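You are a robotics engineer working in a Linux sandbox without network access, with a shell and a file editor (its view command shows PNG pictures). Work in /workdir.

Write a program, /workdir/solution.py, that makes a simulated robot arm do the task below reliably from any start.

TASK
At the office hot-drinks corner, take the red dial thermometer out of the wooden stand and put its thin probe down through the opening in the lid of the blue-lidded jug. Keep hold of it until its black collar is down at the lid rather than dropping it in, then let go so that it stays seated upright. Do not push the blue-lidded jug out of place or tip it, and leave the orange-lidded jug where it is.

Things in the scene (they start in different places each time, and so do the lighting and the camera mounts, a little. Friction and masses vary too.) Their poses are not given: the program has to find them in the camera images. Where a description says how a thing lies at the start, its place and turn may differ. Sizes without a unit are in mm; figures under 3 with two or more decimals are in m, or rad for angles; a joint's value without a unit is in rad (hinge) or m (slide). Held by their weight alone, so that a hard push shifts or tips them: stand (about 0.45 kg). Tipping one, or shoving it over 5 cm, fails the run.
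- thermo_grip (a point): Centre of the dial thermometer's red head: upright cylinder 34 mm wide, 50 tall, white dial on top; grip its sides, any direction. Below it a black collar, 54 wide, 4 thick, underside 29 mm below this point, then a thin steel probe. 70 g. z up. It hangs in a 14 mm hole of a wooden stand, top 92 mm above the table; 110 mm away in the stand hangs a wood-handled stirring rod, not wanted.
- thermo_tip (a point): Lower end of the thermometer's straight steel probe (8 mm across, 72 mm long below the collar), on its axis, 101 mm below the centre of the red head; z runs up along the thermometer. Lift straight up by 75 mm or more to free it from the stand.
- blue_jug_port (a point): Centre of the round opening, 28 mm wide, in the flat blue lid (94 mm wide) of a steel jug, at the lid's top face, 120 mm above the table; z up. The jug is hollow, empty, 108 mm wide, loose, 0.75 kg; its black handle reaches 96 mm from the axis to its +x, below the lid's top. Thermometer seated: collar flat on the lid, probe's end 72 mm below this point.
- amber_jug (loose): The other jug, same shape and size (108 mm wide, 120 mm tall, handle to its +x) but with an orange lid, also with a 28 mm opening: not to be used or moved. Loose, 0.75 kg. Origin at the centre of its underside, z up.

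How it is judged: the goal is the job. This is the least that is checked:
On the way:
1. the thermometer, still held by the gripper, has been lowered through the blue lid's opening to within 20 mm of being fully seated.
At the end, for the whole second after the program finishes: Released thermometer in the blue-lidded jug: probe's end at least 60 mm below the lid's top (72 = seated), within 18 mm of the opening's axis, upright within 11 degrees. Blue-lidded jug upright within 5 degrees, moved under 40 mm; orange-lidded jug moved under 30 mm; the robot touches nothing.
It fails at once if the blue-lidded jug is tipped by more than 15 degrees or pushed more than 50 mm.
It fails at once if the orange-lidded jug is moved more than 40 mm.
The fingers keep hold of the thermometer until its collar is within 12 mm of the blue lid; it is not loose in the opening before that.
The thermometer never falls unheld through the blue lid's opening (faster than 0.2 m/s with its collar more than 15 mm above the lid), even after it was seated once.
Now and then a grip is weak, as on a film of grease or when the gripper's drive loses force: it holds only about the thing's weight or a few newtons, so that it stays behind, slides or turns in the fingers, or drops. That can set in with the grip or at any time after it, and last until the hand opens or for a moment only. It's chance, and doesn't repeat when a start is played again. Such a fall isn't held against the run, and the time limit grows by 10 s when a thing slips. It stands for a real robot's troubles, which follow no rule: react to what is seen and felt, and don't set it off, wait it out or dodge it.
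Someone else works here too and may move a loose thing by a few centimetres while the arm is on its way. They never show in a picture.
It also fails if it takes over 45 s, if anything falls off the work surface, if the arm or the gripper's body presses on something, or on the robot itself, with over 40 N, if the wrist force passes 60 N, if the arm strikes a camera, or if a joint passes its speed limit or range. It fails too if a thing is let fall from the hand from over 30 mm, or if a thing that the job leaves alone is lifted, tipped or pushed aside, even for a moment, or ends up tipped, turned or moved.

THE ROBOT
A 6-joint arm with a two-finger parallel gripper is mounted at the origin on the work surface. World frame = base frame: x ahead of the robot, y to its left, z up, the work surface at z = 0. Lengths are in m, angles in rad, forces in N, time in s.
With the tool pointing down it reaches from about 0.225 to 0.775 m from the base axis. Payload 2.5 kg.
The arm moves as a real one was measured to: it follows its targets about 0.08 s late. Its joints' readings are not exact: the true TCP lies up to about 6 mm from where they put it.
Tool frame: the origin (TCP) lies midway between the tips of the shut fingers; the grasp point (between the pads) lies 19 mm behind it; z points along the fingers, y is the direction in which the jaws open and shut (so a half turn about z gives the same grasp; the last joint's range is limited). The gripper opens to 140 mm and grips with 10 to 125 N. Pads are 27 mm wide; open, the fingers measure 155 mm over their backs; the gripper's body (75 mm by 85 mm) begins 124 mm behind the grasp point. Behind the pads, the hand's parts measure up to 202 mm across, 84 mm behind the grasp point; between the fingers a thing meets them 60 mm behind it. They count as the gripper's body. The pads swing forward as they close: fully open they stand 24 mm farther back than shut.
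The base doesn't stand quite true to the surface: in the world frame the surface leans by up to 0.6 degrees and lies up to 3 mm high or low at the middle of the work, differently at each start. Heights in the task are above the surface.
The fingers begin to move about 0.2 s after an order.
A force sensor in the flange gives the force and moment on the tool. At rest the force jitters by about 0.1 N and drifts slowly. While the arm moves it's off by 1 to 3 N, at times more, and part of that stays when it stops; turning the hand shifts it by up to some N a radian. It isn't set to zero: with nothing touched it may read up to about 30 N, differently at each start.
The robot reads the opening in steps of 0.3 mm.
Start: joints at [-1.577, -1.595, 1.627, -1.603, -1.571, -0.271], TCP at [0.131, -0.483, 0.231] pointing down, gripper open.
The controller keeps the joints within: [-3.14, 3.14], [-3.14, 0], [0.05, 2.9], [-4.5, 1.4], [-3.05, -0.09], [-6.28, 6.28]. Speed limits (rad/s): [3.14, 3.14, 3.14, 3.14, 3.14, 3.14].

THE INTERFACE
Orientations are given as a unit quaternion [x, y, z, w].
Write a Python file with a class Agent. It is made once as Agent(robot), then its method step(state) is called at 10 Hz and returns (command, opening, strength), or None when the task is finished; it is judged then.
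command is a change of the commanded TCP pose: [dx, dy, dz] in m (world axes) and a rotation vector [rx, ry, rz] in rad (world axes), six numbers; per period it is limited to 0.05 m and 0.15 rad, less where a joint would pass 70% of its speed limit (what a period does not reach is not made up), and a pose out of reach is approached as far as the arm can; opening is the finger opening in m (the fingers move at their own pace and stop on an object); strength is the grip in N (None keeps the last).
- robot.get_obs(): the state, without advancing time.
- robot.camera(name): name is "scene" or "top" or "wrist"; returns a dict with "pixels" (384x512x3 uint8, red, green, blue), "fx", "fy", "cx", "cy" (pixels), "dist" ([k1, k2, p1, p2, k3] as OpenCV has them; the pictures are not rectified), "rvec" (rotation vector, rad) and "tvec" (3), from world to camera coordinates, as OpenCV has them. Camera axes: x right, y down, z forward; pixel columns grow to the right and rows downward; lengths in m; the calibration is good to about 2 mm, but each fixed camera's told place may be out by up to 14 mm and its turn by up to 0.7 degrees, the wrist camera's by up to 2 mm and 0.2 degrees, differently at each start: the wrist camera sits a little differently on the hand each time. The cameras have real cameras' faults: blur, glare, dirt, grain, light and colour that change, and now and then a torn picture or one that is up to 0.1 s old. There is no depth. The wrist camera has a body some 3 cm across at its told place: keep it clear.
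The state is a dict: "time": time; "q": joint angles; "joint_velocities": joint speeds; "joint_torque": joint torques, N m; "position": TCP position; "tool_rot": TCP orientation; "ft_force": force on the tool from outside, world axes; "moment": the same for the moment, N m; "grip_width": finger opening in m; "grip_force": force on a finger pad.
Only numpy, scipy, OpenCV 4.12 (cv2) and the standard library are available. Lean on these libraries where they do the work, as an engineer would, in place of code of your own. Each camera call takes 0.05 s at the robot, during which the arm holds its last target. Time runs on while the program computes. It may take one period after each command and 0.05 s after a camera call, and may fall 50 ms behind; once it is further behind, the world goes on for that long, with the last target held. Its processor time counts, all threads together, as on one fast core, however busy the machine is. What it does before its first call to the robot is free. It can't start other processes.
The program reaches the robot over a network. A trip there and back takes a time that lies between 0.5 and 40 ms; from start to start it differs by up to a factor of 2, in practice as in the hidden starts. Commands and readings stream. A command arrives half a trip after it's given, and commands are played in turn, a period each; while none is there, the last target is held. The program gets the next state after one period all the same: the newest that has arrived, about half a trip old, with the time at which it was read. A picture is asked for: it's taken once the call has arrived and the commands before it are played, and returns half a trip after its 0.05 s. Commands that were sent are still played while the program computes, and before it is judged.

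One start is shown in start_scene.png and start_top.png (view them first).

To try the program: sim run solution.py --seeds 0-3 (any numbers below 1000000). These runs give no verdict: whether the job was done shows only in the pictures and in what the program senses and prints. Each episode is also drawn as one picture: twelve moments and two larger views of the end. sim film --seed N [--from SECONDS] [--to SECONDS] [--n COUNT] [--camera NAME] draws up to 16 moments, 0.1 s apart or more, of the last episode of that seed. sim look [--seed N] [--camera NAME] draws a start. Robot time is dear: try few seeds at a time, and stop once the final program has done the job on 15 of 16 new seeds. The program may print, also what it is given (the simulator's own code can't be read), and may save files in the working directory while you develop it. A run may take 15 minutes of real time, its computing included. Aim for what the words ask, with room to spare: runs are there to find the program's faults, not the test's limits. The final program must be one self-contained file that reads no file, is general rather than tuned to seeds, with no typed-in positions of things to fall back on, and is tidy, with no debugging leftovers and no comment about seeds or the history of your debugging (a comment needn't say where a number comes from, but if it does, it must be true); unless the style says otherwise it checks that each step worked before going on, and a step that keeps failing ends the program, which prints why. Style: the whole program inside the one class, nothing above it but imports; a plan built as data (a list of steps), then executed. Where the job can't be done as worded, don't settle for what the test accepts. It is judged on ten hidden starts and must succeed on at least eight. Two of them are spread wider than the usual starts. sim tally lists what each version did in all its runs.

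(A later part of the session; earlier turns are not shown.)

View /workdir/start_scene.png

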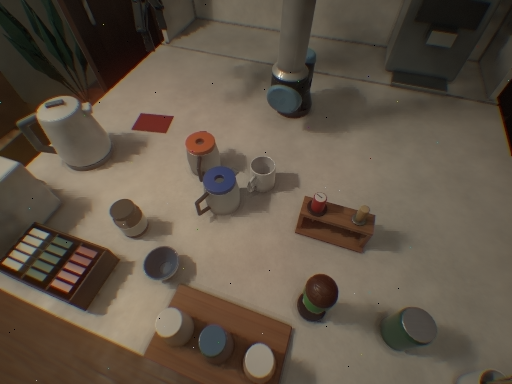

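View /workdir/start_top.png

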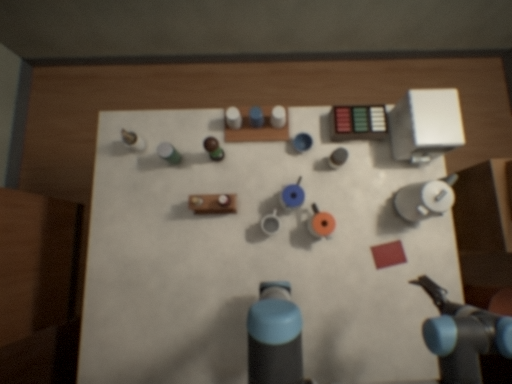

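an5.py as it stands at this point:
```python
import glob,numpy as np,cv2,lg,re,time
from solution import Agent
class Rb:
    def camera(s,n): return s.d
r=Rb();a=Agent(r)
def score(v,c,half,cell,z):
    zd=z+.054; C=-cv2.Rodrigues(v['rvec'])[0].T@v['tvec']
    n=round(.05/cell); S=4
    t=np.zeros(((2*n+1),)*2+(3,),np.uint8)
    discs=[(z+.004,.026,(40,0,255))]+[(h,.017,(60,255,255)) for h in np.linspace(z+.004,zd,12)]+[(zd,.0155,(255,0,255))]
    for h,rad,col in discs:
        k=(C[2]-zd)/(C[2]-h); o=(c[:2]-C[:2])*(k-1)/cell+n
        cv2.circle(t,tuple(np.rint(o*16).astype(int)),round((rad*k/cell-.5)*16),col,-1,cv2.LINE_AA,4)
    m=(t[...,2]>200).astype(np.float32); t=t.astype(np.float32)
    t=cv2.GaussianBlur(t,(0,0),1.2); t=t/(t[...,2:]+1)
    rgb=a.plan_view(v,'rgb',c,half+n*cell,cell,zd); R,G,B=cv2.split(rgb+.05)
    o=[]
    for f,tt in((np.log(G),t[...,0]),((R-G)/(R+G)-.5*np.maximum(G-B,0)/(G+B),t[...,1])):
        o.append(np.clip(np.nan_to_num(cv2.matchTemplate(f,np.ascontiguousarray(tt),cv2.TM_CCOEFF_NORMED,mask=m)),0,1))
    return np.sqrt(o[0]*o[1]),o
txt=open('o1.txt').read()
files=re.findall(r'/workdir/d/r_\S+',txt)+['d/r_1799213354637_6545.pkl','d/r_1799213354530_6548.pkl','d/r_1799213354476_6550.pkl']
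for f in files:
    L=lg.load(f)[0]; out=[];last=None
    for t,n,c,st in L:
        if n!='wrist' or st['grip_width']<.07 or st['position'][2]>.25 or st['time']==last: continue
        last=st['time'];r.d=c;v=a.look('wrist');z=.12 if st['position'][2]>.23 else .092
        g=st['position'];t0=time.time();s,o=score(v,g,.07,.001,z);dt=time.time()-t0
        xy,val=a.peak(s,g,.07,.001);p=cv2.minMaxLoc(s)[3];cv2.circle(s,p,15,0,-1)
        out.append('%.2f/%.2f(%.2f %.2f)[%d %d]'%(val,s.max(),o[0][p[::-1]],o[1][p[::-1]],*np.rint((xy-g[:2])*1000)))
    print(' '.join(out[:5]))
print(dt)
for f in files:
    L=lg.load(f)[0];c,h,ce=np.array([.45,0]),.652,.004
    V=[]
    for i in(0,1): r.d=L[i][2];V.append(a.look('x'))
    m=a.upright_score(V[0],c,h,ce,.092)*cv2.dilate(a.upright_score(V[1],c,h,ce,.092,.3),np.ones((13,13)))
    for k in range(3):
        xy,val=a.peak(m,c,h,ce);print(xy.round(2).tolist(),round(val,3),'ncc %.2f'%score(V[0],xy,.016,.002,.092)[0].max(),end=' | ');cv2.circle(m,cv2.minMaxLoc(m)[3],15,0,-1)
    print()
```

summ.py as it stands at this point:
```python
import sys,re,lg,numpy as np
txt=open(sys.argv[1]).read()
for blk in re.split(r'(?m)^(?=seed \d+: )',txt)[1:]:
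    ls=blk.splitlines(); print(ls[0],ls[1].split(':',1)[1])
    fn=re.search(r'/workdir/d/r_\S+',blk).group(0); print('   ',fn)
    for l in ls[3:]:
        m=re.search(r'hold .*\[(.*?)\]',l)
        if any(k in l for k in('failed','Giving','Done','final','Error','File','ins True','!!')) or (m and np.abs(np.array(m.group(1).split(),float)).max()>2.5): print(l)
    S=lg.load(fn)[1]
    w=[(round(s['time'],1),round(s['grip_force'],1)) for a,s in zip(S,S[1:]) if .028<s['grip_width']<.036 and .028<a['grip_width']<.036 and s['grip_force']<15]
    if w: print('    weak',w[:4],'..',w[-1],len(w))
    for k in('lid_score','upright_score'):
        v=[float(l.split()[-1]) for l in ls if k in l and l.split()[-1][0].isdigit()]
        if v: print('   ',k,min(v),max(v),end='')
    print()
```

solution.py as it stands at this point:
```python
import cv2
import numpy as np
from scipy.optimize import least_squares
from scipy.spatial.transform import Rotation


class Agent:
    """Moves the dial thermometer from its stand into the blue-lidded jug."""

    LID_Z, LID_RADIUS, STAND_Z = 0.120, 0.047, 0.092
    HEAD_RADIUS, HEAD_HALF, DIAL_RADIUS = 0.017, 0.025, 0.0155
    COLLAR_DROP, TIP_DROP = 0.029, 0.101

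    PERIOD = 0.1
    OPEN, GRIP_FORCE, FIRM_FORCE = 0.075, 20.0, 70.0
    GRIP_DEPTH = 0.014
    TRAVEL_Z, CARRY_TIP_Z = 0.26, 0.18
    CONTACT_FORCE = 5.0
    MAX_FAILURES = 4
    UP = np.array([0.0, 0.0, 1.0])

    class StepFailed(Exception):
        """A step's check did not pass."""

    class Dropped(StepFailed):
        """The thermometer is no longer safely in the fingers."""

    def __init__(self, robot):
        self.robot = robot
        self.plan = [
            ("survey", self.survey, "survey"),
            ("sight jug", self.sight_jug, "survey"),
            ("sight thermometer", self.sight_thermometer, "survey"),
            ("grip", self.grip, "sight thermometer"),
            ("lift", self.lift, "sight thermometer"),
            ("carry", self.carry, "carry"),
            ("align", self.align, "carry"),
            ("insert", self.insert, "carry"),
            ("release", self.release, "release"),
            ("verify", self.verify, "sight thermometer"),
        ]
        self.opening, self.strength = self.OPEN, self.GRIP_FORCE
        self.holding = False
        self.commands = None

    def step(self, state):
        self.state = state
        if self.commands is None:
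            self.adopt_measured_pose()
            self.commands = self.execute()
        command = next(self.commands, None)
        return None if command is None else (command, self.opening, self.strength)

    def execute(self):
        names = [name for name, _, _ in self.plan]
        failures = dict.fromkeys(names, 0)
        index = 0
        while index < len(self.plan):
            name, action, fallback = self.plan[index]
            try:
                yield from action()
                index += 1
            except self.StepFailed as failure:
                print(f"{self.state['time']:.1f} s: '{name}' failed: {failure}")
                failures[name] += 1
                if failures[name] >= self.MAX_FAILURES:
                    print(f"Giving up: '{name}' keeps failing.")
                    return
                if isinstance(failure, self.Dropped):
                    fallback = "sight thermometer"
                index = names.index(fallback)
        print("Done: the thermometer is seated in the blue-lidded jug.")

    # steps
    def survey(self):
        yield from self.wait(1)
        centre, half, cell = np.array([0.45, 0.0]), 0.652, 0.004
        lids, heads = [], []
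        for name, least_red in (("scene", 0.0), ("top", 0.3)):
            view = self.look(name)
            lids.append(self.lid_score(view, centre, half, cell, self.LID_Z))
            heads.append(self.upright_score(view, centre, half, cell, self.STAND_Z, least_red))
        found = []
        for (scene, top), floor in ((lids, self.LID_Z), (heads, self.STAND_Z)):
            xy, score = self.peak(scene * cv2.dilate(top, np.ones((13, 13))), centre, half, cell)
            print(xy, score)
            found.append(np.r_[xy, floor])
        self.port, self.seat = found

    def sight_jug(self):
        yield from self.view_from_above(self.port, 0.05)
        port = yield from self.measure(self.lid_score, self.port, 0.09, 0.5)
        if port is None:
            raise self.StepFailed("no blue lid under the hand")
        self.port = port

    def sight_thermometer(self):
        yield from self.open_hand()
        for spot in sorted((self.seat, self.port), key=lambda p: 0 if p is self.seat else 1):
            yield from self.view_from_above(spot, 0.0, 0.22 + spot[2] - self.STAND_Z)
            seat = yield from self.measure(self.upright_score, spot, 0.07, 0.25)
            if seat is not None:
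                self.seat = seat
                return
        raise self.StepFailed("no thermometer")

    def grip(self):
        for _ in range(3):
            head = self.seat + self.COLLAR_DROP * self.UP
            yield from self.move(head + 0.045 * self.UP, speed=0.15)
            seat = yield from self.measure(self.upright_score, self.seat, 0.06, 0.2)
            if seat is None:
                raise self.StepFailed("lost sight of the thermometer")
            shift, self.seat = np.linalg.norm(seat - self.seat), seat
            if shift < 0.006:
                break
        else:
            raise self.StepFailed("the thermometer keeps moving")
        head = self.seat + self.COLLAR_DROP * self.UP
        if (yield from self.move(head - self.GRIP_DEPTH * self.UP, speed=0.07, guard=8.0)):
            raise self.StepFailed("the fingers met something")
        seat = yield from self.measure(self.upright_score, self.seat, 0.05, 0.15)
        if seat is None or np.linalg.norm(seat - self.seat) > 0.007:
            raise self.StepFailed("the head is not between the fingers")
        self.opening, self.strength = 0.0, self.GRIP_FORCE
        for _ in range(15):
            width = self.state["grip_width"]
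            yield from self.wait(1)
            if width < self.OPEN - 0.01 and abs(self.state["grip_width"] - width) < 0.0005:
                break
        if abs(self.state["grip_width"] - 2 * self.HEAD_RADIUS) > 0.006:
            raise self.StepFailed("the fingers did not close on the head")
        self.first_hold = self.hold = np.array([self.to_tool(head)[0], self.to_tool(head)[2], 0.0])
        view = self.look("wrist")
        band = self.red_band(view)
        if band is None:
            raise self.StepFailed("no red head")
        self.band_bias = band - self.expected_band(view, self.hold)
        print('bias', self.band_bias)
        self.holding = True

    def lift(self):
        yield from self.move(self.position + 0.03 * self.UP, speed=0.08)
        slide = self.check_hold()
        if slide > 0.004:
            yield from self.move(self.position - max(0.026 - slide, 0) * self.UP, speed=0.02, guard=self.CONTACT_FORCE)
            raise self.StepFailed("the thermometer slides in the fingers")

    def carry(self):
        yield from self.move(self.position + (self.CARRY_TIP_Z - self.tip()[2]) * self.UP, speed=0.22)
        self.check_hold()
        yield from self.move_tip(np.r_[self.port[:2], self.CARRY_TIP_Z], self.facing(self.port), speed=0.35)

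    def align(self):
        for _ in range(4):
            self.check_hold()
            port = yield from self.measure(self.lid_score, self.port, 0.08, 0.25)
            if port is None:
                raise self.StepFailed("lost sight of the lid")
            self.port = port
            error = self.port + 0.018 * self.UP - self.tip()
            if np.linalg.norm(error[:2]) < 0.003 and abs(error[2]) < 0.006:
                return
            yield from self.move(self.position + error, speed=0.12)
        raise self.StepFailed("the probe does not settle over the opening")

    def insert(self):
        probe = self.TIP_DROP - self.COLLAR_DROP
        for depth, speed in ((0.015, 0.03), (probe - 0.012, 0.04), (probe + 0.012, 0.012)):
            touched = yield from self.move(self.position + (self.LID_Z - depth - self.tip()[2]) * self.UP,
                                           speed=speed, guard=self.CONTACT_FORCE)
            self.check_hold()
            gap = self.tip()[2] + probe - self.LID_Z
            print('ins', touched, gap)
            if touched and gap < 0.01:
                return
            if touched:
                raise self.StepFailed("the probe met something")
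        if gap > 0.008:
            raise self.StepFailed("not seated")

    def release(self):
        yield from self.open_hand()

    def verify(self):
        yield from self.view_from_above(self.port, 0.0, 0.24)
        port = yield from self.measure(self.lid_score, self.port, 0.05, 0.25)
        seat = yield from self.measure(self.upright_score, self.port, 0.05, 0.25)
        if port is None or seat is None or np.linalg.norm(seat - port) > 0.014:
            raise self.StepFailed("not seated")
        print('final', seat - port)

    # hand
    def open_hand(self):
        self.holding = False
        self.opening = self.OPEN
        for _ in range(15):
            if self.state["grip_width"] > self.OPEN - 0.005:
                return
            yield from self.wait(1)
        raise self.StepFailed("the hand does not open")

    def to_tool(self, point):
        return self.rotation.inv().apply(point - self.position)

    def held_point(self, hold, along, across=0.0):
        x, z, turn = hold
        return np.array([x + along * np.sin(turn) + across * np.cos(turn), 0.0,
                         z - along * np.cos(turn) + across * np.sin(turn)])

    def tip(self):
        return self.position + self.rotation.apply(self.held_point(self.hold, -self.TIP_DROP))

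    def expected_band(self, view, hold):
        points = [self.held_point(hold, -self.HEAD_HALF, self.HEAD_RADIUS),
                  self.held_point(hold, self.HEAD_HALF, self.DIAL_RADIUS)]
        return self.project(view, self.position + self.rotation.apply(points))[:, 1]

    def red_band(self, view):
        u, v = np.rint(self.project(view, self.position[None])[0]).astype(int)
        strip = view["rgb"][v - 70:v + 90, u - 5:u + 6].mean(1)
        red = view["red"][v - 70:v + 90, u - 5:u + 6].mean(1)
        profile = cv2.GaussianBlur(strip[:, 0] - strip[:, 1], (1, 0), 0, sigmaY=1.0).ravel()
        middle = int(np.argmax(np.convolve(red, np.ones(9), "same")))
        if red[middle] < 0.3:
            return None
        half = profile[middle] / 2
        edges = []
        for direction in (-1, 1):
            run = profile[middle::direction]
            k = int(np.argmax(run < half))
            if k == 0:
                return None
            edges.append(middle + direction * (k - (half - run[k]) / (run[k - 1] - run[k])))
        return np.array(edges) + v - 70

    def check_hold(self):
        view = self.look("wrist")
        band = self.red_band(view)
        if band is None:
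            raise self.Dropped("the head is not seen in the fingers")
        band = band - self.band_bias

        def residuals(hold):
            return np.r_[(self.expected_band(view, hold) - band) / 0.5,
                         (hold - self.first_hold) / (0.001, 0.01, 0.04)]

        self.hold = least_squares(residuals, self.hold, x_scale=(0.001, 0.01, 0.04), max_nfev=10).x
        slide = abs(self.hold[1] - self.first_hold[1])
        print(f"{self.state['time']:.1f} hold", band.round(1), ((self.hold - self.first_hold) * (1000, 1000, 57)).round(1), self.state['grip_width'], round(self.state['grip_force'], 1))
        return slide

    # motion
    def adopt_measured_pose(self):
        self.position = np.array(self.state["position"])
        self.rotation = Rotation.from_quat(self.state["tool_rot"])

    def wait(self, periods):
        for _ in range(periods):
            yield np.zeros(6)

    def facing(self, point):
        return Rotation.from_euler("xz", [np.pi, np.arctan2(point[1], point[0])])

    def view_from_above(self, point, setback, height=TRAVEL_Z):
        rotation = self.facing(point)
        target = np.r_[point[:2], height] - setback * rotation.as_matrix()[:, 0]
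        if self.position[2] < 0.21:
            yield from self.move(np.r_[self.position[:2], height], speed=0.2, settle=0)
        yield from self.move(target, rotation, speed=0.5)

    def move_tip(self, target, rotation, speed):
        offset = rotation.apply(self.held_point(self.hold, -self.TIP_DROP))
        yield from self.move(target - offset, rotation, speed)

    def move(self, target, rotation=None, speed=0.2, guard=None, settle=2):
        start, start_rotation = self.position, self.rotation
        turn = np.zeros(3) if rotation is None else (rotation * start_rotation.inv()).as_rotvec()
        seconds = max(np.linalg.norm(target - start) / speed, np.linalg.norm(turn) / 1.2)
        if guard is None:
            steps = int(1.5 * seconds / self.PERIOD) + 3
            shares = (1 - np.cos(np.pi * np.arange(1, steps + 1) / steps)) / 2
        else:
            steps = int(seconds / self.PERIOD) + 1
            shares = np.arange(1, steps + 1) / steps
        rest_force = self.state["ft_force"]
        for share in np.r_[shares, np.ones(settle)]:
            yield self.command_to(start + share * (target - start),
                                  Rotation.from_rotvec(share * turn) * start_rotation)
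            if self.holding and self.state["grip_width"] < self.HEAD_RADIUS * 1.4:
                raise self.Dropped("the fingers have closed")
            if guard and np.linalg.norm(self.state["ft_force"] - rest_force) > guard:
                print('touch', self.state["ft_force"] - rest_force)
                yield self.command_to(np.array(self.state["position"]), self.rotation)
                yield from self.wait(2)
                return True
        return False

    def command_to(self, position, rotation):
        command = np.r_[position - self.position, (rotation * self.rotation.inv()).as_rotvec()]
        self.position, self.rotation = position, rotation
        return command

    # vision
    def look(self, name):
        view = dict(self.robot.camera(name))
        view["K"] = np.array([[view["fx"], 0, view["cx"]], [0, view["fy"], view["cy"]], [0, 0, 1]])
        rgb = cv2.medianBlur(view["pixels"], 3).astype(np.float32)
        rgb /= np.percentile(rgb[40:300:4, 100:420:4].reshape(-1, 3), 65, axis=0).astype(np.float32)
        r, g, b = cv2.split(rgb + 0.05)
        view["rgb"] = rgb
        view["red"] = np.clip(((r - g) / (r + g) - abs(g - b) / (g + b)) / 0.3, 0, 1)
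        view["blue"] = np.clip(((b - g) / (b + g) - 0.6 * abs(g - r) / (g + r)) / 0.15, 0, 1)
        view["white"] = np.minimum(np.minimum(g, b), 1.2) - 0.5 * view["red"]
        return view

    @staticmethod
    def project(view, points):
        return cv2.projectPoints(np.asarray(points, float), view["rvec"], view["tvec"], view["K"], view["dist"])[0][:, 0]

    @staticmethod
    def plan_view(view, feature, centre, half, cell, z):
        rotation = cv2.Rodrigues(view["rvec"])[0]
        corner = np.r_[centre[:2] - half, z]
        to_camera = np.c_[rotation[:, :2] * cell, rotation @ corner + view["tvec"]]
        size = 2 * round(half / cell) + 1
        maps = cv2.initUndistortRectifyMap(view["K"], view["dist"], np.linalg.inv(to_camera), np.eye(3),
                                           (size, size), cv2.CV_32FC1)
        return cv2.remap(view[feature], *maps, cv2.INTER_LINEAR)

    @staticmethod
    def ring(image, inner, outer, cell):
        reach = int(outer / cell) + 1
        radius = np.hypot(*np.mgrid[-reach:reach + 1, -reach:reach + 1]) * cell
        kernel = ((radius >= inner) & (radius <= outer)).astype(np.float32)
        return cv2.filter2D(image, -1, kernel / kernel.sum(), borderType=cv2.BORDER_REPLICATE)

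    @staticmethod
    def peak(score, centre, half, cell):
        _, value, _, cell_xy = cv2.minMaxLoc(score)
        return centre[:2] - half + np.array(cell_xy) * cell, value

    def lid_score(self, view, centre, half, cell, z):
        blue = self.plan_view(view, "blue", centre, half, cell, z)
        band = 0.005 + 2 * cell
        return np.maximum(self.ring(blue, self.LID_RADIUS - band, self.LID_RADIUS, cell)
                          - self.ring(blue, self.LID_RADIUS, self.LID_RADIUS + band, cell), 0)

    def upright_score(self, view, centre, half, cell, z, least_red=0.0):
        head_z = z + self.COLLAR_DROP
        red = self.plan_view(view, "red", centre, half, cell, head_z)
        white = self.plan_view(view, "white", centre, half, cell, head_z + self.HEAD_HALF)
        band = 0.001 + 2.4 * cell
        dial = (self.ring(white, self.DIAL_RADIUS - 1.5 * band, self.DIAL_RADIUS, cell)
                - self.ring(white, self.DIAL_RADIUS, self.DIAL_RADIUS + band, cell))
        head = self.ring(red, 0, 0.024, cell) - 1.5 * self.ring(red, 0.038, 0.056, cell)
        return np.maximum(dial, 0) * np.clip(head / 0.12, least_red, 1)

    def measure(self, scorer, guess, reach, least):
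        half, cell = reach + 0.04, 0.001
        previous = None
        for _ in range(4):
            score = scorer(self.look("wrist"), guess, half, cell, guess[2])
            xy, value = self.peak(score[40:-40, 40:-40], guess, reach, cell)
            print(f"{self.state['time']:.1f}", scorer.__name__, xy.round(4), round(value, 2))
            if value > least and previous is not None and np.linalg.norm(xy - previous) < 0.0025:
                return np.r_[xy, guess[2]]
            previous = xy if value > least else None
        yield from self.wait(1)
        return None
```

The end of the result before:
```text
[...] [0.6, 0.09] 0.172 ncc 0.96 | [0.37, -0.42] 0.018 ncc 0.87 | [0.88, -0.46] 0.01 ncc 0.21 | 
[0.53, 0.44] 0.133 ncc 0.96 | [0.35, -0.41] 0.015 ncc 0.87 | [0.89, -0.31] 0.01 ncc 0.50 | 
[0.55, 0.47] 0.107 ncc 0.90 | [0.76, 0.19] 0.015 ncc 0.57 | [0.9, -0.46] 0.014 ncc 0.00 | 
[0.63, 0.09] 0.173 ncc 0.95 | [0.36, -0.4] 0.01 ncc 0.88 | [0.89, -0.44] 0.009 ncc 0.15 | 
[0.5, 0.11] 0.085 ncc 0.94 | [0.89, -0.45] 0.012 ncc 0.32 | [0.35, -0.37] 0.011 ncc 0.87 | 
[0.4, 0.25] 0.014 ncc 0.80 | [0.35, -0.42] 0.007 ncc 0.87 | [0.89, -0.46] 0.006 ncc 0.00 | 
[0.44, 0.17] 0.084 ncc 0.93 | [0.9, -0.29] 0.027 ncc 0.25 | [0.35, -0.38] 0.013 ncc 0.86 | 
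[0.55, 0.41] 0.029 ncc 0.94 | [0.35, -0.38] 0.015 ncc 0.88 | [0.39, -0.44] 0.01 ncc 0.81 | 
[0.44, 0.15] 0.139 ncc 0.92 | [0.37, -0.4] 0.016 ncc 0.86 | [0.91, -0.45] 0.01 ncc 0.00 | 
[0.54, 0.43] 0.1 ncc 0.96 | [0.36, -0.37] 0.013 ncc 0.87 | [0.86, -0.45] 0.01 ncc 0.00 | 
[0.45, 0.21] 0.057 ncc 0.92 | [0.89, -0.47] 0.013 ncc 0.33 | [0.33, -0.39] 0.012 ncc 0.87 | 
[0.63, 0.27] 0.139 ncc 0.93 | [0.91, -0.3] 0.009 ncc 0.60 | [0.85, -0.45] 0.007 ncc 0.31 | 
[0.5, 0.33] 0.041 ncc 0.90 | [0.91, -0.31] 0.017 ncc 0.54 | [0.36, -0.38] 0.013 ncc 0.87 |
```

```bash
cd /workdir; cat > an6.py <<'E'
exec(open('an5.py').read().split("for f in files")[0])
for f in files:
    L=lg.load(f)[0];c,h,ce=np.array([.45,0]),.652,.004
    M=[]
    for i,lr in((0,.05),(1,.3)):
        r.d=L[i][2];v=a.look('x');R,G,B=cv2.split(v['rgb']+.05)
        v['wood']=np.clip(np.minimum(R-G,G-B)/(R+G)/.05,0,1); v['lw']=np.log(np.minimum(G,B)+.1)
        red=a.plan_view(v,'red',c,h,ce,.121);w=a.plan_view(v,'lw',c,h,ce,.146);wd=a.plan_view(v,'wood',c,h,ce,.092)
        dial=np.maximum(a.ring(w,0,.0155,ce)-a.ring(w,.0155,.026,ce),0)
        hd=np.clip((a.ring(red,0,.024,ce)-1.5*a.ring(red,.038,.056,ce))/.15,lr,1)
        M.append(dial*hd*np.clip(a.ring(wd,.03,.06,ce)/.25,.2,1))
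    m=M[0]*cv2.dilate(M[1],np.ones((13,13)))
    X,Y=np.meshgrid(*[k-h+np.arange(len(m))*ce for k in c]);m[np.hypot(X,Y)>.8]=0
    for k in range(2):
        xy,val=a.peak(m,c,h,ce);print(xy.round(2).tolist(),round(val,3),end=' | ');cv2.circle(m,cv2.minMaxLoc(m)[3],15,0,-1)
    r.d=L[2][2];v=a.look('w');g=np.array([.36,-.42,0]);print('card',score(v,g,.12,.001,.092)[0].max())
L=lg.load(files[11])[0]
for t,n,c,st in L:
    if n=='wrist' and st['grip_width']<.04:
        r.d=c;v=a.look('w');s=v['rgb'][186:236:2,262:273].mean(1)+.05;R,G,B=s.T
        print(((R-G)*100).round().astype(int).tolist());print('  ',(((R-G)-np.maximum(G-B,0))/(R+G)*100).round().astype(int).tolist())
        if st['time']>10:break
E
python3 an6.py
```

```text
[0.65, 0.24] 0.209 | [0.35, -0.42] 0.009 | card 0.351612
[0.64, 0.27] 0.155 | [0.77, 0.18] 0.007 | card 1.0
[0.6, 0.09] 0.15 | [0.37, -0.42] 0.005 | card 0.3908506
[0.53, 0.45] 0.111 | [0.35, -0.38] 0.003 | card 0.0
[0.55, 0.47] 0.141 | [0.77, 0.19] 0.037 | card 0.35190067
[0.63, 0.09] 0.18 | [0.4, -0.21] 0.002 | card 0.17623281
[0.5, 0.11] 0.071 | [0.53, -0.16] 0.004 | card 0.7267542
[0.4, 0.25] 0.003 | [0.75, 0.2] 0.002 | card 0.553661
[0.44, 0.17] 0.036 | [0.77, 0.22] 0.002 | card 0.0
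[0.55, 0.41] 0.013 | [0.36, -0.41] 0.004 | card 0.6008102
[0.44, 0.15] 0.105 | [0.5, -0.2] 0.003 | card 0.3037399
[0.54, 0.44] 0.099 | [0.74, 0.24] 0.008 | card 0.6224276
[0.45, 0.21] 0.048 | [0.33, -0.39] 0.002 | card 0.0
[0.63, 0.27] 0.103 | [0.77, 0.2] 0.007 | card 1.0
[0.5, 0.33] 0.039 | [0.73, 0.17] 0.009 | card 0.0
[3, 1, 0, 0, 0, 0, 4, 8, 12, 14, 15, 16, 17, 17, 17, 18, 19, 18, 11, 4, 0, -1, -1, -1, -1]
   [2, 1, -1, -1, -1, 1, 6, 12, 17, 18, 18, 19, 19, 18, 18, 19, 20, 19, 11, 4, 0, -1, -1, -1, -1]
[4, 0, 0, -1, -1, 1, 3, 9, 13, 15, 15, 15, 14, 14, 14, 15, 17, 17, 11, 4, 0, -1, -2, -1, -1]
   [2, 1, -1, -1, -1, 1, 5, 12, 16, 17, 17, 16, 15, 14, 14, 15, 17, 17, 10, 3, 0, -1, -1, -1, -1]
[1, 0, 0, 0, -1, 0, 3, 6, 9, 10, 10, 10, 9, 9, 9, 10, 12, 13, 9, 3, 0, -1, -2, -1, -1]
   [1, 0, 0, -1, -1, -1, 4, 9, 11, 12, 12, 11, 10, 9, 9, 10, 13, 13, 8, 3, 0, -1, -1, -1, -1]
```

```bash
cd /workdir; cat > an7.py <<'E'
exec(open('an5.py').read().split("for f in files")[0])
rows=[]
for k,t in((7,(.394,.236)),(9,(.555,.41)),(14,(.5,.33)),(4,(.55,.47))):
    L=lg.load(files[k])[0];row=[]
    for i in(0,1):
        r.d=L[i][2];v=a.look('x');c=np.array(t)
        R,G,B=cv2.split(v['rgb']+.05);v['wood']=np.clip(np.minimum(R-G,G-B)/(R+G)/.05,0,1)
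        row+=[np.clip(a.plan_view(v,'rgb',c,.12,.001,.146)[...,::-1]*200,0,255)]+[np.dstack([a.plan_view(v,q,c,.12,.001,.146)*255]*3) for q in('red','wood')]
    rows.append(np.hstack(row))
cv2.imwrite('m.png',np.vstack(rows).astype(np.uint8))
E
python3 an7.py
```

View /workdir/m.png

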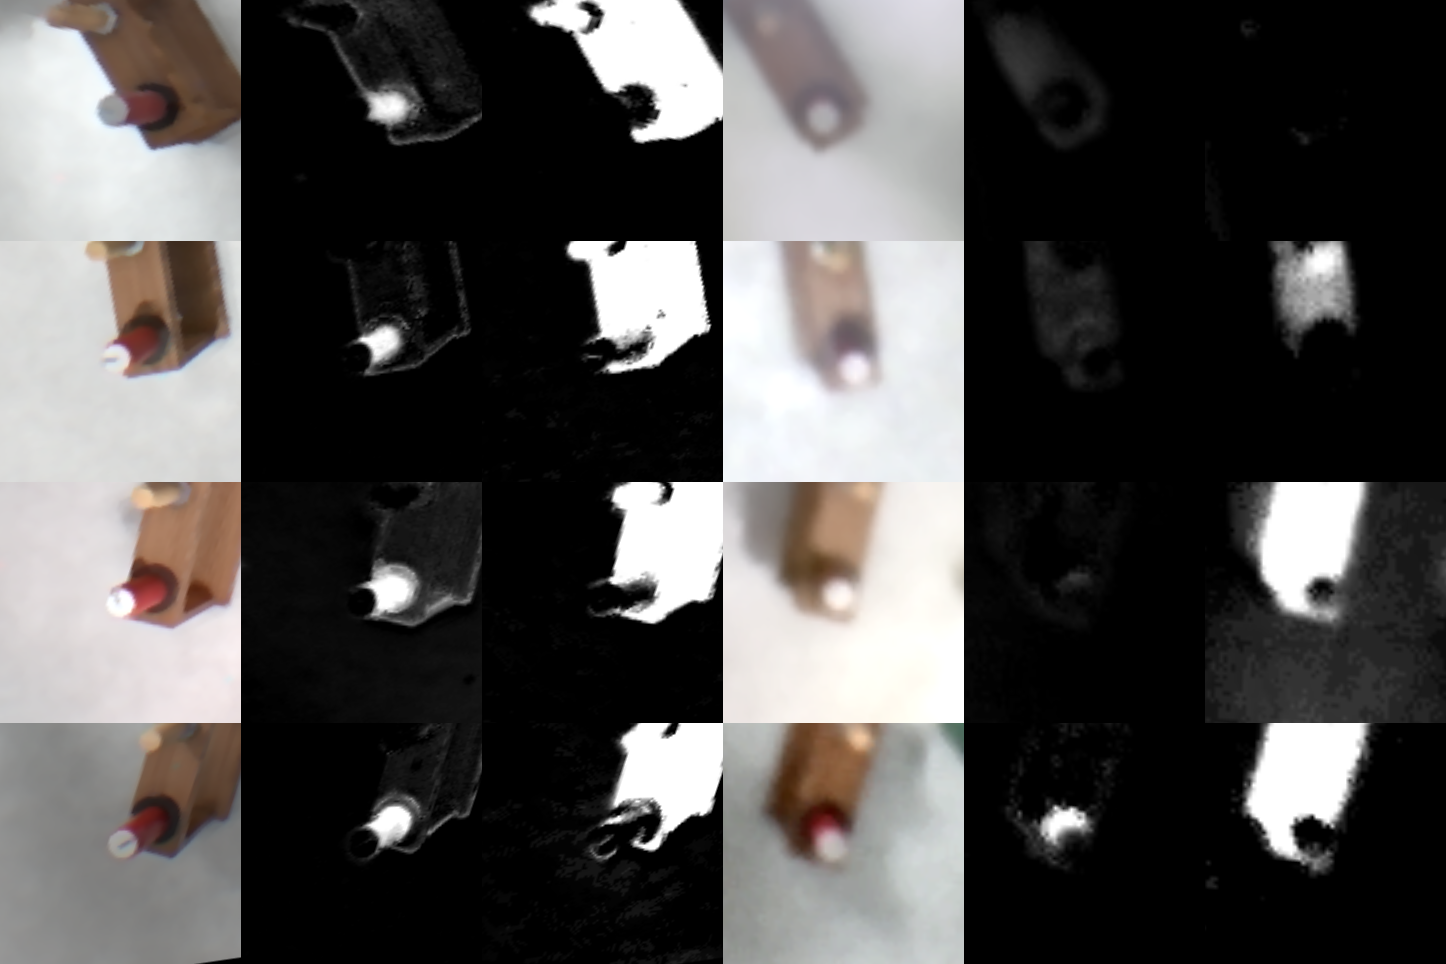

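```bash
cd /workdir; cat > solution.py <<'E'
from collections import deque

import cv2
import numpy as np
from scipy.optimize import least_squares
from scipy.spatial.transform import Rotation


class Agent:
    """Moves the dial thermometer from its stand into the blue-lidded jug.

    The fixed cameras say roughly where things are; the wrist camera measures them and
    watches the thermometer in the fingers; the force sensor finds the lid.
    Steps are generators that yield one command per period.
    """

    # Sizes from the task description (m), and the white dial as the camera shows it.
    LID_Z, LID_RADIUS, STAND_Z = 0.120, 0.047, 0.092
    HEAD_RADIUS, HEAD_HALF, COLLAR_RADIUS, DIAL_RADIUS = 0.017, 0.025, 0.027, 0.0155
    COLLAR_DROP, TIP_DROP, PROBE_LENGTH = 0.029, 0.101, 0.072
    REACH = (0.2, 0.8)

    PERIOD = 0.1
    OPEN = 0.075
    GRIP_FORCE, FIRM_FORCE, WEAK_FORCE, CONTACT_FORCE = 20.0, 100.0, 10.0, 5.0
    GRIP_DEPTH = 0.014              # fingertips below the centre of the head
    TRAVEL_Z, CARRY_TIP_Z = 0.25, 0.18
    LID_MATCH, HEAD_MATCH = 0.22, 0.6
    MAX_FAILURES = 4
    UP = np.array([0.0, 0.0, 1.0])

    class StepFailed(Exception):
        """A step's check did not pass."""

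    class Dropped(StepFailed):
        """The thermometer has left the fingers."""

    def __init__(self, robot):
        self.robot = robot
        # (name, action, the step to go back to if it fails)
        self.plan = [
            ("survey", self.survey, "survey"),
            ("find jug", self.find_jug, "survey"),
            ("find thermometer", self.find_thermometer, "survey"),
            ("grip", self.grip, "find thermometer"),
            ("lift", self.lift, "grip"),
            ("carry", self.carry, "carry"),
            ("align", self.align, "carry"),
            ("insert", self.insert, "carry"),
            ("release", self.open_hand, "release"),
            ("verify", self.verify, "find thermometer"),
        ]
        self.opening, self.strength = self.OPEN, self.GRIP_FORCE
        self.holding = False
        self.seat = None            # where the collar's underside rests
        self.commands = None

    def step(self, state):
        self.state = state
        if self.commands is None:
            self.position = np.array(state["position"])
            self.rotation = Rotation.from_quat(state["tool_rot"])
            self.commands = self.execute()
        command = next(self.commands, None)
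        return None if command is None else (command, self.opening, self.strength)

    def execute(self):
        names = [name for name, _, _ in self.plan]
        failures = dict.fromkeys(names, 0)
        index = 0
        while index < len(self.plan):
            name, action, fallback = self.plan[index]
            try:
                yield from action()
                index += 1
            except self.StepFailed as failure:
                print(f"{self.state['time']:.1f} s: '{name}' failed: {failure}")
                failures[name] += 1
                if failures[name] >= self.MAX_FAILURES:
                    print(f"Giving up: '{name}' keeps failing: {failure}")
                    return
                index = names.index("find thermometer" if isinstance(failure, self.Dropped) else fallback)
        print("Done: the thermometer is seated in the blue-lidded jug.")

    # ---------------------------------------------------------------- steps

    def survey(self):
        """List the likely places of the blue lid and of the thermometer, best first."""
        yield from self.wait(1)
        views = [self.look("scene"), self.look("top")]
        centre, half, cell = np.zeros(2), self.REACH[1], 0.004
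        lids, heads = [], []
        for view in views:
            lids += self.peaks(self.lid_score(view, centre, half, cell, self.LID_Z), half, cell)
            heads += self.peaks(self.red_spot_score(view, centre, half, cell), half, cell)
        self.jug_spots = self.rank(lids, views, self.lid_score, self.LID_Z)
        self.head_spots = self.rank(heads, views, self.upright_score, self.STAND_Z)

    def find_jug(self):
        for spot in self.jug_spots:
            yield from self.go_above(spot, self.TRAVEL_Z, setback=0.05)
            port = self.measure(self.lid_score, spot, 0.08, 2 * self.LID_MATCH)
            if port is not None:
                self.port = port
                return
        raise self.StepFailed("no blue lid found")

    def find_thermometer(self):
        """Once it has been handled, it can hang in the stand or in the jug."""
        yield from self.open_hand()
        spots = self.head_spots
        if self.seat is not None:
            spots = sorted((self.seat, self.port), key=lambda p: np.linalg.norm(p[:2] - self.position[:2]))
        for spot in spots:
            yield from self.go_above(spot, spot[2] + 0.13)
            seat = self.measure(self.upright_score, spot, 0.07, self.HEAD_MATCH)
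            if seat is not None:
                self.seat = seat
                return
        raise self.StepFailed("the thermometer is not upright in the stand or in the jug")

    def grip(self):
        yield from self.open_hand()
        yield from self.move(np.r_[self.position[:2], self.seat[2] + 0.075], speed=0.15, settle=0)
        for _ in range(3):
            yield from self.move(self.seat + 0.075 * self.UP, speed=0.15)
            if self.track_seat() < 0.006:
                break
        else:
            raise self.StepFailed("the thermometer keeps moving")
        head = self.seat + self.COLLAR_DROP * self.UP
        if (yield from self.move(head - self.GRIP_DEPTH * self.UP, speed=0.06, guarded=True)):
            raise self.StepFailed("the fingers met something")
        if self.track_seat() > 0.006:
            raise self.StepFailed("the head is not between the fingers")

        self.opening, self.strength = 0.0, self.GRIP_FORCE
        for _ in range(15):
            width = self.state["grip_width"]
            yield from self.wait(1)
            if width < self.OPEN - 0.01 and abs(self.state["grip_width"] - width) < 0.0005:
                break
        if abs(self.state["grip_width"] - 2 * self.HEAD_RADIUS) > 0.006:
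            raise self.StepFailed("the fingers did not close on the head")

        x, _, z = self.rotation.inv().apply(head - self.position)
        self.first_hold = self.hold = np.array([x, z, 0.0])
        view, band = self.sight_band()
        if band is None:
            raise self.StepFailed("the head is not seen between the fingers")
        self.band_bias = band - self.expected_band(view, self.hold)
        self.holding = True

    def lift(self):
        """Lift part way; if the head does not come along, set it down to grip it afresh."""
        yield from self.move(self.position + 0.03 * self.UP, speed=0.08)
        if self.measure_hold() > 0.004 or self.state["grip_force"] < self.WEAK_FORCE:
            gap = self.tip()[2] + self.PROBE_LENGTH - self.seat[2]
            yield from self.move(self.position - max(gap - 0.004, 0) * self.UP, speed=0.02, guarded=True)
            raise self.StepFailed("the grip is weak")

    def carry(self):
        yield from self.move_tip(np.r_[self.tip()[:2], self.CARRY_TIP_Z], speed=0.25)
        self.measure_hold()
        yield from self.move_tip(np.r_[self.port[:2], self.CARRY_TIP_Z], self.facing(self.port), speed=0.4)

    def align(self):
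        """Bring the probe's end to just above the opening, wherever the jug is now."""
        for _ in range(5):
            self.measure_hold()
            port = self.measure(self.lid_score, self.port, 0.08, self.LID_MATCH)
            if port is None:
                yield from self.go_above(self.port, self.position[2] + 0.02, setback=0.08)
                continue
            self.port = port
            hover = port + 0.018 * self.UP
            error = hover - self.tip()
            if np.linalg.norm(error[:2]) < 0.003 and abs(error[2]) < 0.006:
                return
            if error[2] > 0.006:
                yield from self.move_tip(np.r_[self.tip()[:2], hover[2]], speed=0.1, settle=0)
            yield from self.move_tip(hover, speed=0.12)
        raise self.StepFailed("the probe could not be lined up with the opening")

    def insert(self):
        """Lower in stages, checking the hold after each, until the collar meets the lid."""
        # (collar's height above the lid at the end of the stage, speed)
        stages = [(self.PROBE_LENGTH - 0.015, 0.03), (0.014, 0.035), (-0.014, 0.012)]
        for _ in range(8):
            goal, speed = next((s for s in stages if self.collar_gap() > s[0] + 0.004), stages[-1])
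            if self.strength > self.GRIP_FORCE:
                speed = min(speed, 0.02)
            event = yield from self.move(self.position + (goal - self.collar_gap()) * self.UP,
                                         speed=speed, guarded=True)
            slide = self.hold[1]
            self.measure_hold()
            pushed_back = self.hold[1] < slide - 0.005
            if event == "contact" or pushed_back:
                if self.collar_gap() < (0.018 if event == "contact" else 0.006):
                    return
                raise self.StepFailed("the probe met something")
            if self.collar_gap() < -0.008:
                raise self.StepFailed("the collar did not meet the lid")
        raise self.StepFailed("the thermometer keeps slipping")

    def open_hand(self):
        self.holding = False
        self.opening, self.strength = self.OPEN, self.GRIP_FORCE
        for _ in range(15):
            if self.state["grip_width"] > self.OPEN - 0.005:
                return
            yield from self.wait(1)
        raise self.StepFailed("the hand does not open")

    def verify(self):
        yield from self.move(np.r_[self.position[:2], self.TRAVEL_Z], speed=0.2)
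        port = self.measure(self.lid_score, self.port, 0.05, self.LID_MATCH)
        seat = self.measure(self.upright_score, self.port, 0.05, self.HEAD_MATCH)
        if port is None or seat is None or np.linalg.norm(seat - port) > 0.014:
            raise self.StepFailed("the thermometer is not seen upright in the opening")

    def track_seat(self):
        """Measure the thermometer again; return how far it is from where it was."""
        seat = self.measure(self.upright_score, self.seat, 0.06, self.HEAD_MATCH)
        if seat is None:
            raise self.StepFailed("lost sight of the thermometer")
        shift, self.seat = np.linalg.norm(seat - self.seat), seat
        return shift

    # ---------------------------------------------------------------- the thermometer in the hand
    # A hold is (x, z, turn): the head's centre in the tool frame and its turn about the jaws' axis.

    def held_point(self, hold, along, across=0.0):
        """Tool coordinates of a point `along` the thermometer, upward, and `across` it."""
        x, z, turn = hold
        return np.array([x + along * np.sin(turn) + across * np.cos(turn), 0.0,
                         z - along * np.cos(turn) + across * np.sin(turn)])

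    def tip(self):
        return self.position + self.rotation.apply(self.held_point(self.hold, -self.TIP_DROP))

    def collar_gap(self):
        return self.tip()[2] + self.PROBE_LENGTH - self.LID_Z

    def expected_band(self, view, hold):
        """Picture rows where the head's red side meets the collar and the dial."""
        points = [self.held_point(hold, -self.HEAD_HALF, self.HEAD_RADIUS),
                  self.held_point(hold, self.HEAD_HALF, self.DIAL_RADIUS)]
        return self.project(view, self.position + self.rotation.apply(points))[:, 1]

    def red_band(self, view):
        """The same two rows as measured in the picture, or None."""
        column, row = np.rint(self.project(view, self.position[None])[0]).astype(int)
        first = row - 45
        window = np.s_[first:row + 60, column - 5:column + 6]
        redness = np.convolve(view["redness"][window].mean(1), np.ones(9) / 9, "same")
        middle = int(np.argmax(redness))
        if redness[middle] < 0.04:
            return None
        r, g, _ = view["rgb"][window].mean(1).T
        profile = np.convolve(r - g, [0.25, 0.5, 0.25], "same")
        half = profile[middle] / 2
        edges = []
        for direction in (-1, 1):
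            run = profile[middle::direction]
            k = int(np.argmax(run < half))
            if k == 0:
                return None
            edges.append(first + middle + direction * (k - (half - run[k]) / (run[k - 1] - run[k])))
        return np.array(edges) if 6 < edges[1] - edges[0] < 45 else None

    def sight_band(self, expected=None):
        """A band is believed if it is as expected or if two pictures running agree on it."""
        for _ in range(4):
            view = self.look("wrist")
            band = self.red_band(view)
            if band is not None and expected is not None and np.abs(band - expected).max() < 1.5:
                return view, band
            expected = band
        return view, None

    def measure_hold(self):
        """Update the hold from the wrist camera; return how far the head has slid since the grip."""
        view, band = self.sight_band()
        if band is not None:
            spread = np.array([0.001, 0.01, 0.04])

            def residuals(hold):
                return np.r_[(self.expected_band(view, hold) + self.band_bias - band) / 0.5,
                             (hold - self.first_hold) / spread]

            self.hold = least_squares(residuals, self.hold, x_scale=spread, max_nfev=10).x
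        slide = self.hold[1] - self.first_hold[1]
        if slide > 0.004:
            self.strength = self.FIRM_FORCE
        return slide

    # ---------------------------------------------------------------- motion

    def wait(self, periods):
        for _ in range(periods):
            yield np.zeros(6)

    @staticmethod
    def facing(point):
        """Tool down, its camera on the side away from the base."""
        return Rotation.from_euler("xz", [np.pi, np.arctan2(point[1], point[0])])

    def go_above(self, point, height, setback=0.0):
        rotation = self.facing(point)
        if self.position[2] < 0.21:
            yield from self.move(np.r_[self.position[:2], height], speed=0.2, settle=0)
        yield from self.move(np.r_[point[:2], height] - rotation.apply([setback, 0, 0]), rotation, speed=0.5)

    def move_tip(self, target, rotation=None, **options):
        rotation = self.rotation if rotation is None else rotation
        offset = rotation.apply(self.held_point(self.hold, -self.TIP_DROP))
        yield from self.move(target - offset, rotation, **options)

    def move(self, target, rotation=None, speed=0.2, guarded=False, settle=2):
        """Move in a straight line. A guarded move stops early and returns "contact" or "slip"."""
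        start, start_rotation = self.position, self.rotation
        turn = np.zeros(3) if rotation is None else (rotation * start_rotation.inv()).as_rotvec()
        periods = max(np.linalg.norm(target - start) / speed, np.linalg.norm(turn) / 1.2) / self.PERIOD
        if guarded:
            shares = np.linspace(0, 1, int(periods) + 2)[1:]
        else:
            shares = (1 - np.cos(np.linspace(0, np.pi, int(1.5 * periods) + 3)[1:])) / 2
        # The force reading drifts, so contact is a rise over the last few periods.
        forces = deque([np.array(self.state["ft_force"])], maxlen=4)
        for share in np.r_[shares, np.ones(settle)]:
            yield self.command_to(start + share * (target - start),
                                  Rotation.from_rotvec(share * turn) * start_rotation)
            slipping = self.watch_grip()
            forces.append(np.array(self.state["ft_force"]))
            contact = np.linalg.norm(forces[-1] - forces[0]) > self.CONTACT_FORCE
            if guarded and (contact or slipping):
                yield self.command_to(np.array(self.state["position"]), self.rotation)
                yield from self.wait(2)
                return "contact" if contact else "slip"
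        return None

    def command_to(self, position, rotation):
        command = np.r_[position - self.position, (rotation * self.rotation.inv()).as_rotvec()]
        self.position, self.rotation = position, rotation
        return command

    def watch_grip(self):
        """Squeeze harder when the pads lose their force; return whether they just did."""
        if not self.holding:
            return False
        if self.state["grip_width"] < 1.4 * self.HEAD_RADIUS:
            raise self.Dropped("the thermometer has left the fingers")
        if self.state["grip_force"] < self.WEAK_FORCE and self.strength < self.FIRM_FORCE:
            self.strength = self.FIRM_FORCE
            return True
        return False

    # ---------------------------------------------------------------- vision
    # A score is a square map of the level plane around `centre`, `half` to each side, x along its rows.

    def look(self, name):
        """Take a picture, balance its colours on the work surface and add colour features."""
        view = dict(self.robot.camera(name))
        view["K"] = np.array([[view["fx"], 0, view["cx"]], [0, view["fy"], view["cy"]], [0, 0, 1]])
        rgb = cv2.medianBlur(view["pixels"], 3).astype(np.float32)
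        white = np.percentile(rgb[40:300:4, 100:420:4].reshape(-1, 3), 65, axis=0)
        view["rgb"] = rgb / np.maximum(white, 1).astype(np.float32)
        r, g, b = cv2.split(view["rgb"] + 0.05)
        view["brightness"] = np.log(g)
        view["redness"] = (r - g) / (r + g) - np.maximum(g - b, 0) / (g + b)
        view["blueness"] = (b - g) / (b + g) - 0.6 * abs(g - r) / (g + r)
        return view

    def measure(self, scorer, guess, reach, least):
        """Locate a thing near `guess` with the wrist camera; two pictures running must agree."""
        cell, previous = 0.001, None
        for _ in range(4):
            score = scorer(self.look("wrist"), guess[:2], reach, cell, guess[2])
            xy, value = self.best(score, guess[:2], reach, cell)
            if value > least and previous is not None and np.linalg.norm(xy - previous) < 0.0025:
                return np.r_[xy, guess[2]]
            previous = xy if value > least else None
        return None

    def rank(self, candidates, views, scorer, z):
        """The three best distinct candidates, by their own strength and their match in both views."""
        rated = []
        for xy, strength in candidates:
            matches = [self.best(scorer(view, xy, 0.03, 0.002, z), xy, 0.03, 0.002) for view in views]
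            best_xy = max(matches, key=lambda match: match[1])[0]
            rated.append((np.sqrt(strength) * sum(value for _, value in matches) ** 2, best_xy))
        spots = []
        for _, xy in sorted(rated, key=lambda entry: -entry[0]):
            if all(np.linalg.norm(xy - spot[:2]) > 0.05 for spot in spots):
                spots.append(np.r_[xy, z])
        return spots[:3]

    def peaks(self, score, half, cell):
        """The highest separate peaks within the arm's reach, in a score centred on the base."""
        axis = np.linspace(-half, half, len(score))
        radius = np.hypot(*np.meshgrid(axis, axis))
        score = score * ((radius > self.REACH[0]) & (radius < self.REACH[1]) & (axis > 0))
        found = []
        for _ in range(4):
            xy, value = self.best(score, np.zeros(2), half, cell)
            if value > 0:
                found.append((xy, value))
            cv2.circle(score, cv2.minMaxLoc(score)[3], round(0.06 / cell), 0, -1)
        return found

    @staticmethod
    def best(score, centre, half, cell):
        _, value, _, index = cv2.minMaxLoc(score)
        return centre - half + np.array(index) * cell, value

    def lid_score(self, view, centre, half, cell, z):
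        """Blue just inside the lid's rim and none just outside; part of the rim may be hidden."""
        band = 0.005 + 2 * cell
        margin = round((self.LID_RADIUS + band) / cell)
        blue = np.clip(self.plan_view(view, "blueness", centre, half + margin * cell, cell, z) / 0.15, 0, 1)
        inside = self.ring(self.LID_RADIUS - band, self.LID_RADIUS, cell, margin)
        outside = self.ring(self.LID_RADIUS, self.LID_RADIUS + band, cell, margin)
        return np.maximum(cv2.matchTemplate(blue, inside / inside.sum() - outside / outside.sum(), cv2.TM_CCORR), 0)

    def red_spot_score(self, view, centre, half, cell):
        """A red patch about as big as the head, with nothing as red around it."""
        red = self.plan_view(view, "redness", centre, half, cell, self.STAND_Z + self.COLLAR_DROP)
        red = cv2.GaussianBlur(np.clip(red, 0, 0.3), (0, 0), 0.007 / cell)
        around = cv2.dilate(red, self.ring(0.044, 0.052, cell, round(0.052 / cell)).astype(np.uint8))
        return np.maximum(red - around, 0)

    def upright_score(self, view, centre, half, cell, z):
        """Correlation with a drawing of the thermometer upright, its collar resting at height z."""
        dial_z = z + self.COLLAR_DROP + self.HEAD_HALF
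        foot_z = dial_z - 2 * self.HEAD_HALF
        camera = -cv2.Rodrigues(view["rvec"])[0].T @ view["tvec"]
        margin = round(0.06 / cell)
        # Discs from the bottom up: height, radius, (brightness, redness, coverage).
        discs = [(foot_z, self.COLLAR_RADIUS - 0.001, (40, 0, 255))]
        discs += [(height, self.HEAD_RADIUS, (60, 255, 255)) for height in np.linspace(foot_z, dial_z, 12)]
        discs += [(dial_z, self.DIAL_RADIUS, (255, 0, 255))]
        drawing = np.zeros((2 * margin + 1, 2 * margin + 1, 3), np.uint8)
        for height, radius, colour in discs:
            scale = (camera[2] - dial_z) / (camera[2] - height)
            middle = margin + (centre - camera[:2]) * (scale - 1) / cell
            cv2.circle(drawing, tuple(np.rint(16 * middle).astype(int)), round(16 * (radius * scale / cell - 0.5)),
                       colour, -1, cv2.LINE_AA, shift=4)
        weights = (drawing[..., 2] > 200).astype(np.float32)
        weights /= weights.sum()
        drawing = cv2.GaussianBlur(drawing.astype(np.float32), (0, 0), 1.2)
        score = 1.0
        for channel, feature, noise in ((0, "brightness", 0.05), (1, "redness", 0.015)):
            image = self.plan_view(view, feature, centre, half + margin * cell, cell, dial_z)
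            score = score * self.correlate(image, drawing[..., channel] / (drawing[..., 2] + 1), weights, noise)
        return np.sqrt(score)

    @staticmethod
    def correlate(image, template, weights, noise):
        """Weighted normalised correlation in which patches flatter than `noise` score low."""
        template = template - (weights * template).sum()
        mean = cv2.matchTemplate(image, weights, cv2.TM_CCORR)
        variance = cv2.matchTemplate(image * image, weights, cv2.TM_CCORR) - mean ** 2
        covariance = cv2.matchTemplate(image, weights * template, cv2.TM_CCORR)
        scale = np.sqrt((np.maximum(variance, 0) + noise ** 2) * (weights * template ** 2).sum())
        return np.maximum(covariance / scale, 0)

    @staticmethod
    def ring(inner, outer, cell, margin):
        radius = np.hypot(*np.mgrid[-margin:margin + 1, -margin:margin + 1]) * cell
        return ((radius >= inner) & (radius < outer)).astype(np.float32)

    @staticmethod
    def plan_view(view, feature, centre, half, cell, z):
        """Resample a feature of the picture onto the level plane at height z."""
        rotation = cv2.Rodrigues(view["rvec"])[0]
        to_camera = np.c_[rotation[:, :2] * cell, rotation @ np.r_[centre - half, z] + view["tvec"]]
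        size = 2 * round(half / cell) + 1
        maps = cv2.initUndistortRectifyMap(view["K"], view["dist"], np.linalg.inv(to_camera), np.eye(3),
                                           (size, size), cv2.CV_32FC1)
        return cv2.remap(view[feature], *maps, cv2.INTER_LINEAR)

    @staticmethod
    def project(view, points):
        return cv2.projectPoints(points, view["rvec"], view["tvec"], view["K"], view["dist"])[0][:, 0]
E
cat > off.py <<'E'
import glob,numpy as np,cv2,lg,re,time,pickle
from solution import Agent
np.set_printoptions(precision=2,suppress=True,linewidth=200)
class Rb:
    def camera(s,n): return s.d[n]
r=Rb();a=Agent(r)
files=re.findall(r'/workdir/d/r_\S+',open('o1.txt').read())+['d/r_1799213354637_6545.pkl','d/r_1799213354530_6548.pkl','d/r_1799213354588_6547.pkl','d/r_1799213354476_6550.pkl']
def rank(c,views,scorer,z):
    o=[]
    for xy,st in c:
        m=[a.best(scorer(v,xy,.03,.002,z),xy,.03,.002) for v in views]; o.append((np.sqrt(st)*sum(v for _,v in m)**2,*xy,st,m[0][1],m[1][1]))
    o=np.array(sorted(o)[::-1]); k=[x for x in o if np.hypot(*(x[1:3]-o[0,1:3]))>.06]
    print(o[0],k[0],end=' | '); return Agent.rank(a,c,views,scorer,z)
for f in files:
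    L=lg.load(f)[0]; r.d={'scene':L[0][2],'top':L[1][2]}
    a.rank=rank;list(a.survey());del a.rank;t=time.process_time();list(a.survey());print(round(time.process_time()-t,2))
    out=[];last=None
    for t,n,c,st in L:
        if n!='wrist' or st['time']==last: continue
        last=st['time'];r.d={'wrist':c};v=a.look('wrist');g=st['position'][:2]
        if st['grip_width']<.04: a.position=st['position'];b=a.red_band(v);out.append('None' if b is None else '%.0f-%.0f'%tuple(b))
        elif st['position'][2]<.25:
            z=.12 if st['position'][2]>.23 else .092; out.append('%.2f'%a.upright_score(v,g,.07,.001,z).max())
    r.d={'wrist':L[2][2]};v=a.look('wrist')
    print('     ',*out,'card %.2f'%a.upright_score(v,np.array([.36,-.42]),.1,.001,.092).max())
E
python3 off.py
```

```text
[ 0.91  0.64 -0.04  0.68  0.61  0.44] [ 0.02  0.79 -0.13  0.1   0.16  0.08] | [1.46 0.64 0.22 0.19 0.96 0.88] [ 0.25  0.44 -0.24  0.03  0.65  0.53] | 0.2
      0.93 0.94 0.92 201-224 192-210 0.94 0.94 0.93 201-223 200-224 200-224 201-224 201-224 201-224 201-224 201-224 0.95 card 0.33
[ 1.18  0.7  -0.01  0.78  0.7   0.46] [ 0.02  0.77 -0.18  0.17  0.17  0.03] | [1.24 0.66 0.26 0.17 0.87 0.87] [ 0.28  0.44 -0.18  0.05  0.64  0.45] | 0.15
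      0.91 0.89 0.87 200-223 200-223 200-224 199-223 199-223 199-223 199-223 200-224 0.94 card 0.45
[ 1.07  0.52 -0.09  0.72  0.63  0.5 ] [ 0.02  0.73 -0.14  0.16  0.09  0.12] | [0.91 0.62 0.09 0.08 0.94 0.84] [0.31 0.77 0.21 0.05 0.45 0.73] | 0.13
      0.82 0.92 0.93 201-224 193-210 0.77 0.92 0.93 200-223 201-224 200-224 201-224 201-224 200-224 201-224 201-224 0.81 card 0.43
[1.37 0.67 0.11 0.82 0.74 0.48] [ 0.03  0.74 -0.12  0.19  0.16  0.12] | [1.6  0.53 0.44 0.23 0.95 0.88] [0.21 0.73 0.25 0.06 0.56 0.37] | 0.21
      0.92 0.93 0.93 199-223 199-224 199-224 199-223 199-223 199-223 199-223 199-223 0.95 card 0.00
[ 1.12  0.59 -0.    0.72  0.63  0.52] [ 0.05  0.74 -0.17  0.25  0.14  0.19] | [1.6  0.53 0.46 0.24 0.9  0.9 ] [0.46 0.77 0.2  0.11 0.45 0.74] | 0.18
      0.91 0.94 0.92 201-224 201-224 201-224 201-225 201-224 201-225 201-224 201-224 0.95 card 0.48
[ 1.33  0.68 -0.05  0.82  0.75  0.47] [ 0.05  0.79 -0.14  0.2   0.18  0.14] | [1.4  0.64 0.09 0.21 0.93 0.81] [ 0.16  0.44 -0.2   0.03  0.57  0.4 ] | 0.17
      0.91 0.92 0.94 0.44 0.91 0.92 0.94 0.92 0.94 0.93 card 0.51
[ 1.03  0.63 -0.06  0.72  0.63  0.47] [ 0.05  0.58 -0.1   0.08  0.13  0.28] | [1.2  0.52 0.11 0.19 0.93 0.72] [ 0.37  0.1  -0.79  0.06  0.4   0.81] | 0.2
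      0.92 0.92 0.91 201-223 201-224 201-224 201-223 201-223 201-223 201-224 201-224 0.94 card 0.48
[ 0.42  0.47 -0.2   0.69  0.58  0.13] [ 0.02  0.79 -0.14  0.13  0.16  0.07] | [1.07 0.4  0.22 0.22 0.88 0.63] [0.24 0.75 0.2  0.05 0.47 0.58] | 0.14
      0.93 0.41 0.92 0.43 0.45 0.43 0.92 0.42 card 0.67
[1.35 0.68 0.04 0.79 0.73 0.5 ] [ 0.03  0.76 -0.13  0.18  0.14  0.14] | [0.81 0.44 0.17 0.09 0.92 0.73] [ 0.26  0.09 -0.79  0.13  0.21  0.64] | 0.2
      0.92 0.92 0.90 200-224 199-222 199-222 199-223 199-224 199-223 200-223 200-223 0.93 card 0.47
[ 0.84  0.34 -0.24  0.66  0.55  0.47] [ 0.1   0.39 -0.2   0.08  0.26  0.33] | [1.38 0.56 0.4  0.24 0.94 0.74] [0.2  0.76 0.22 0.06 0.32 0.58] | 0.14
      0.94 0.93 0.91 201-225 201-225 201-225 200-225 200-225 200-225 201-225 201-225 0.94 card 0.61
[ 0.78  0.56 -0.04  0.67  0.57  0.41] [ 0.03  0.74 -0.09  0.22  0.2   0.07] | [1.39 0.46 0.15 0.27 0.92 0.72] [ 0.49  0.15 -0.75  0.09  0.61  0.68] | 0.18
      0.93 0.94 0.94 200-224 200-224 200-224 200-224 200-224 200-224 200-224 200-224 0.95 card 0.28
[ 1.06  0.5  -0.21  0.74  0.69  0.42] [ 0.03  0.78 -0.13  0.16  0.16  0.12] | [1.73 0.55 0.43 0.26 0.96 0.9 ] [0.33 0.75 0.27 0.07 0.49 0.64] | 0.17
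      0.90 0.82 0.77 200-223 200-223 200-223 0.87 0.82 0.78 201-223 200-223 200-224 0.88 0.82 0.78 202-224 201-224 201-225 0.88 0.83 0.78 202-224 201-225 201-225 card 0.67
[1.05 0.63 0.08 0.79 0.7  0.38] [ 0.02  0.72 -0.18  0.14  0.11  0.1 ] | [1.29 0.46 0.21 0.22 0.91 0.74] [ 0.48  0.04 -0.8   0.08  0.69  0.64] | 0.15
      0.91 0.88 0.89 201-224 198-221 0.91 0.88 0.88 0.91 0.88 0.88 0.91 0.88 0.88 0.91 0.88 0.88 card 0.23
[ 1.39  0.68 -0.02  0.79  0.76  0.49] [ 0.    0.76 -0.16  0.11  0.03  0.08] | [1.1  0.64 0.26 0.13 0.92 0.83] [0.27 0.77 0.2  0.04 0.5  0.69] | 0.15
      0.87 0.89 0.92 202-225 202-225 201-224 202-225 202-225 202-225 202-225 202-225 0.93 card 0.61
[ 0.97  0.4  -0.3   0.69  0.61  0.47] [ 0.02  0.46 -0.26  0.07  0.21  0.09] | [1.19 0.52 0.17 0.16 0.93 0.78] [ 0.14  0.63 -0.23  0.03  0.62  0.25] | 0.14
      0.93 0.94 0.94 201-225 201-225 201-225 201-225 201-225 201-224 202-224 203-224 0.96 card 0.54
[1.17 0.6  0.07 0.77 0.7  0.46] [ 0.08  0.79 -0.13  0.21  0.27  0.14] | [1.1  0.51 0.32 0.19 0.9  0.69] [ 0.18  0.44 -0.23  0.02  0.67  0.42] | 0.14
      0.95 0.96 0.96 198-221 198-221 198-221 198-222 198-222 198-222 198-222 199-222 0.94 card 0.37
```

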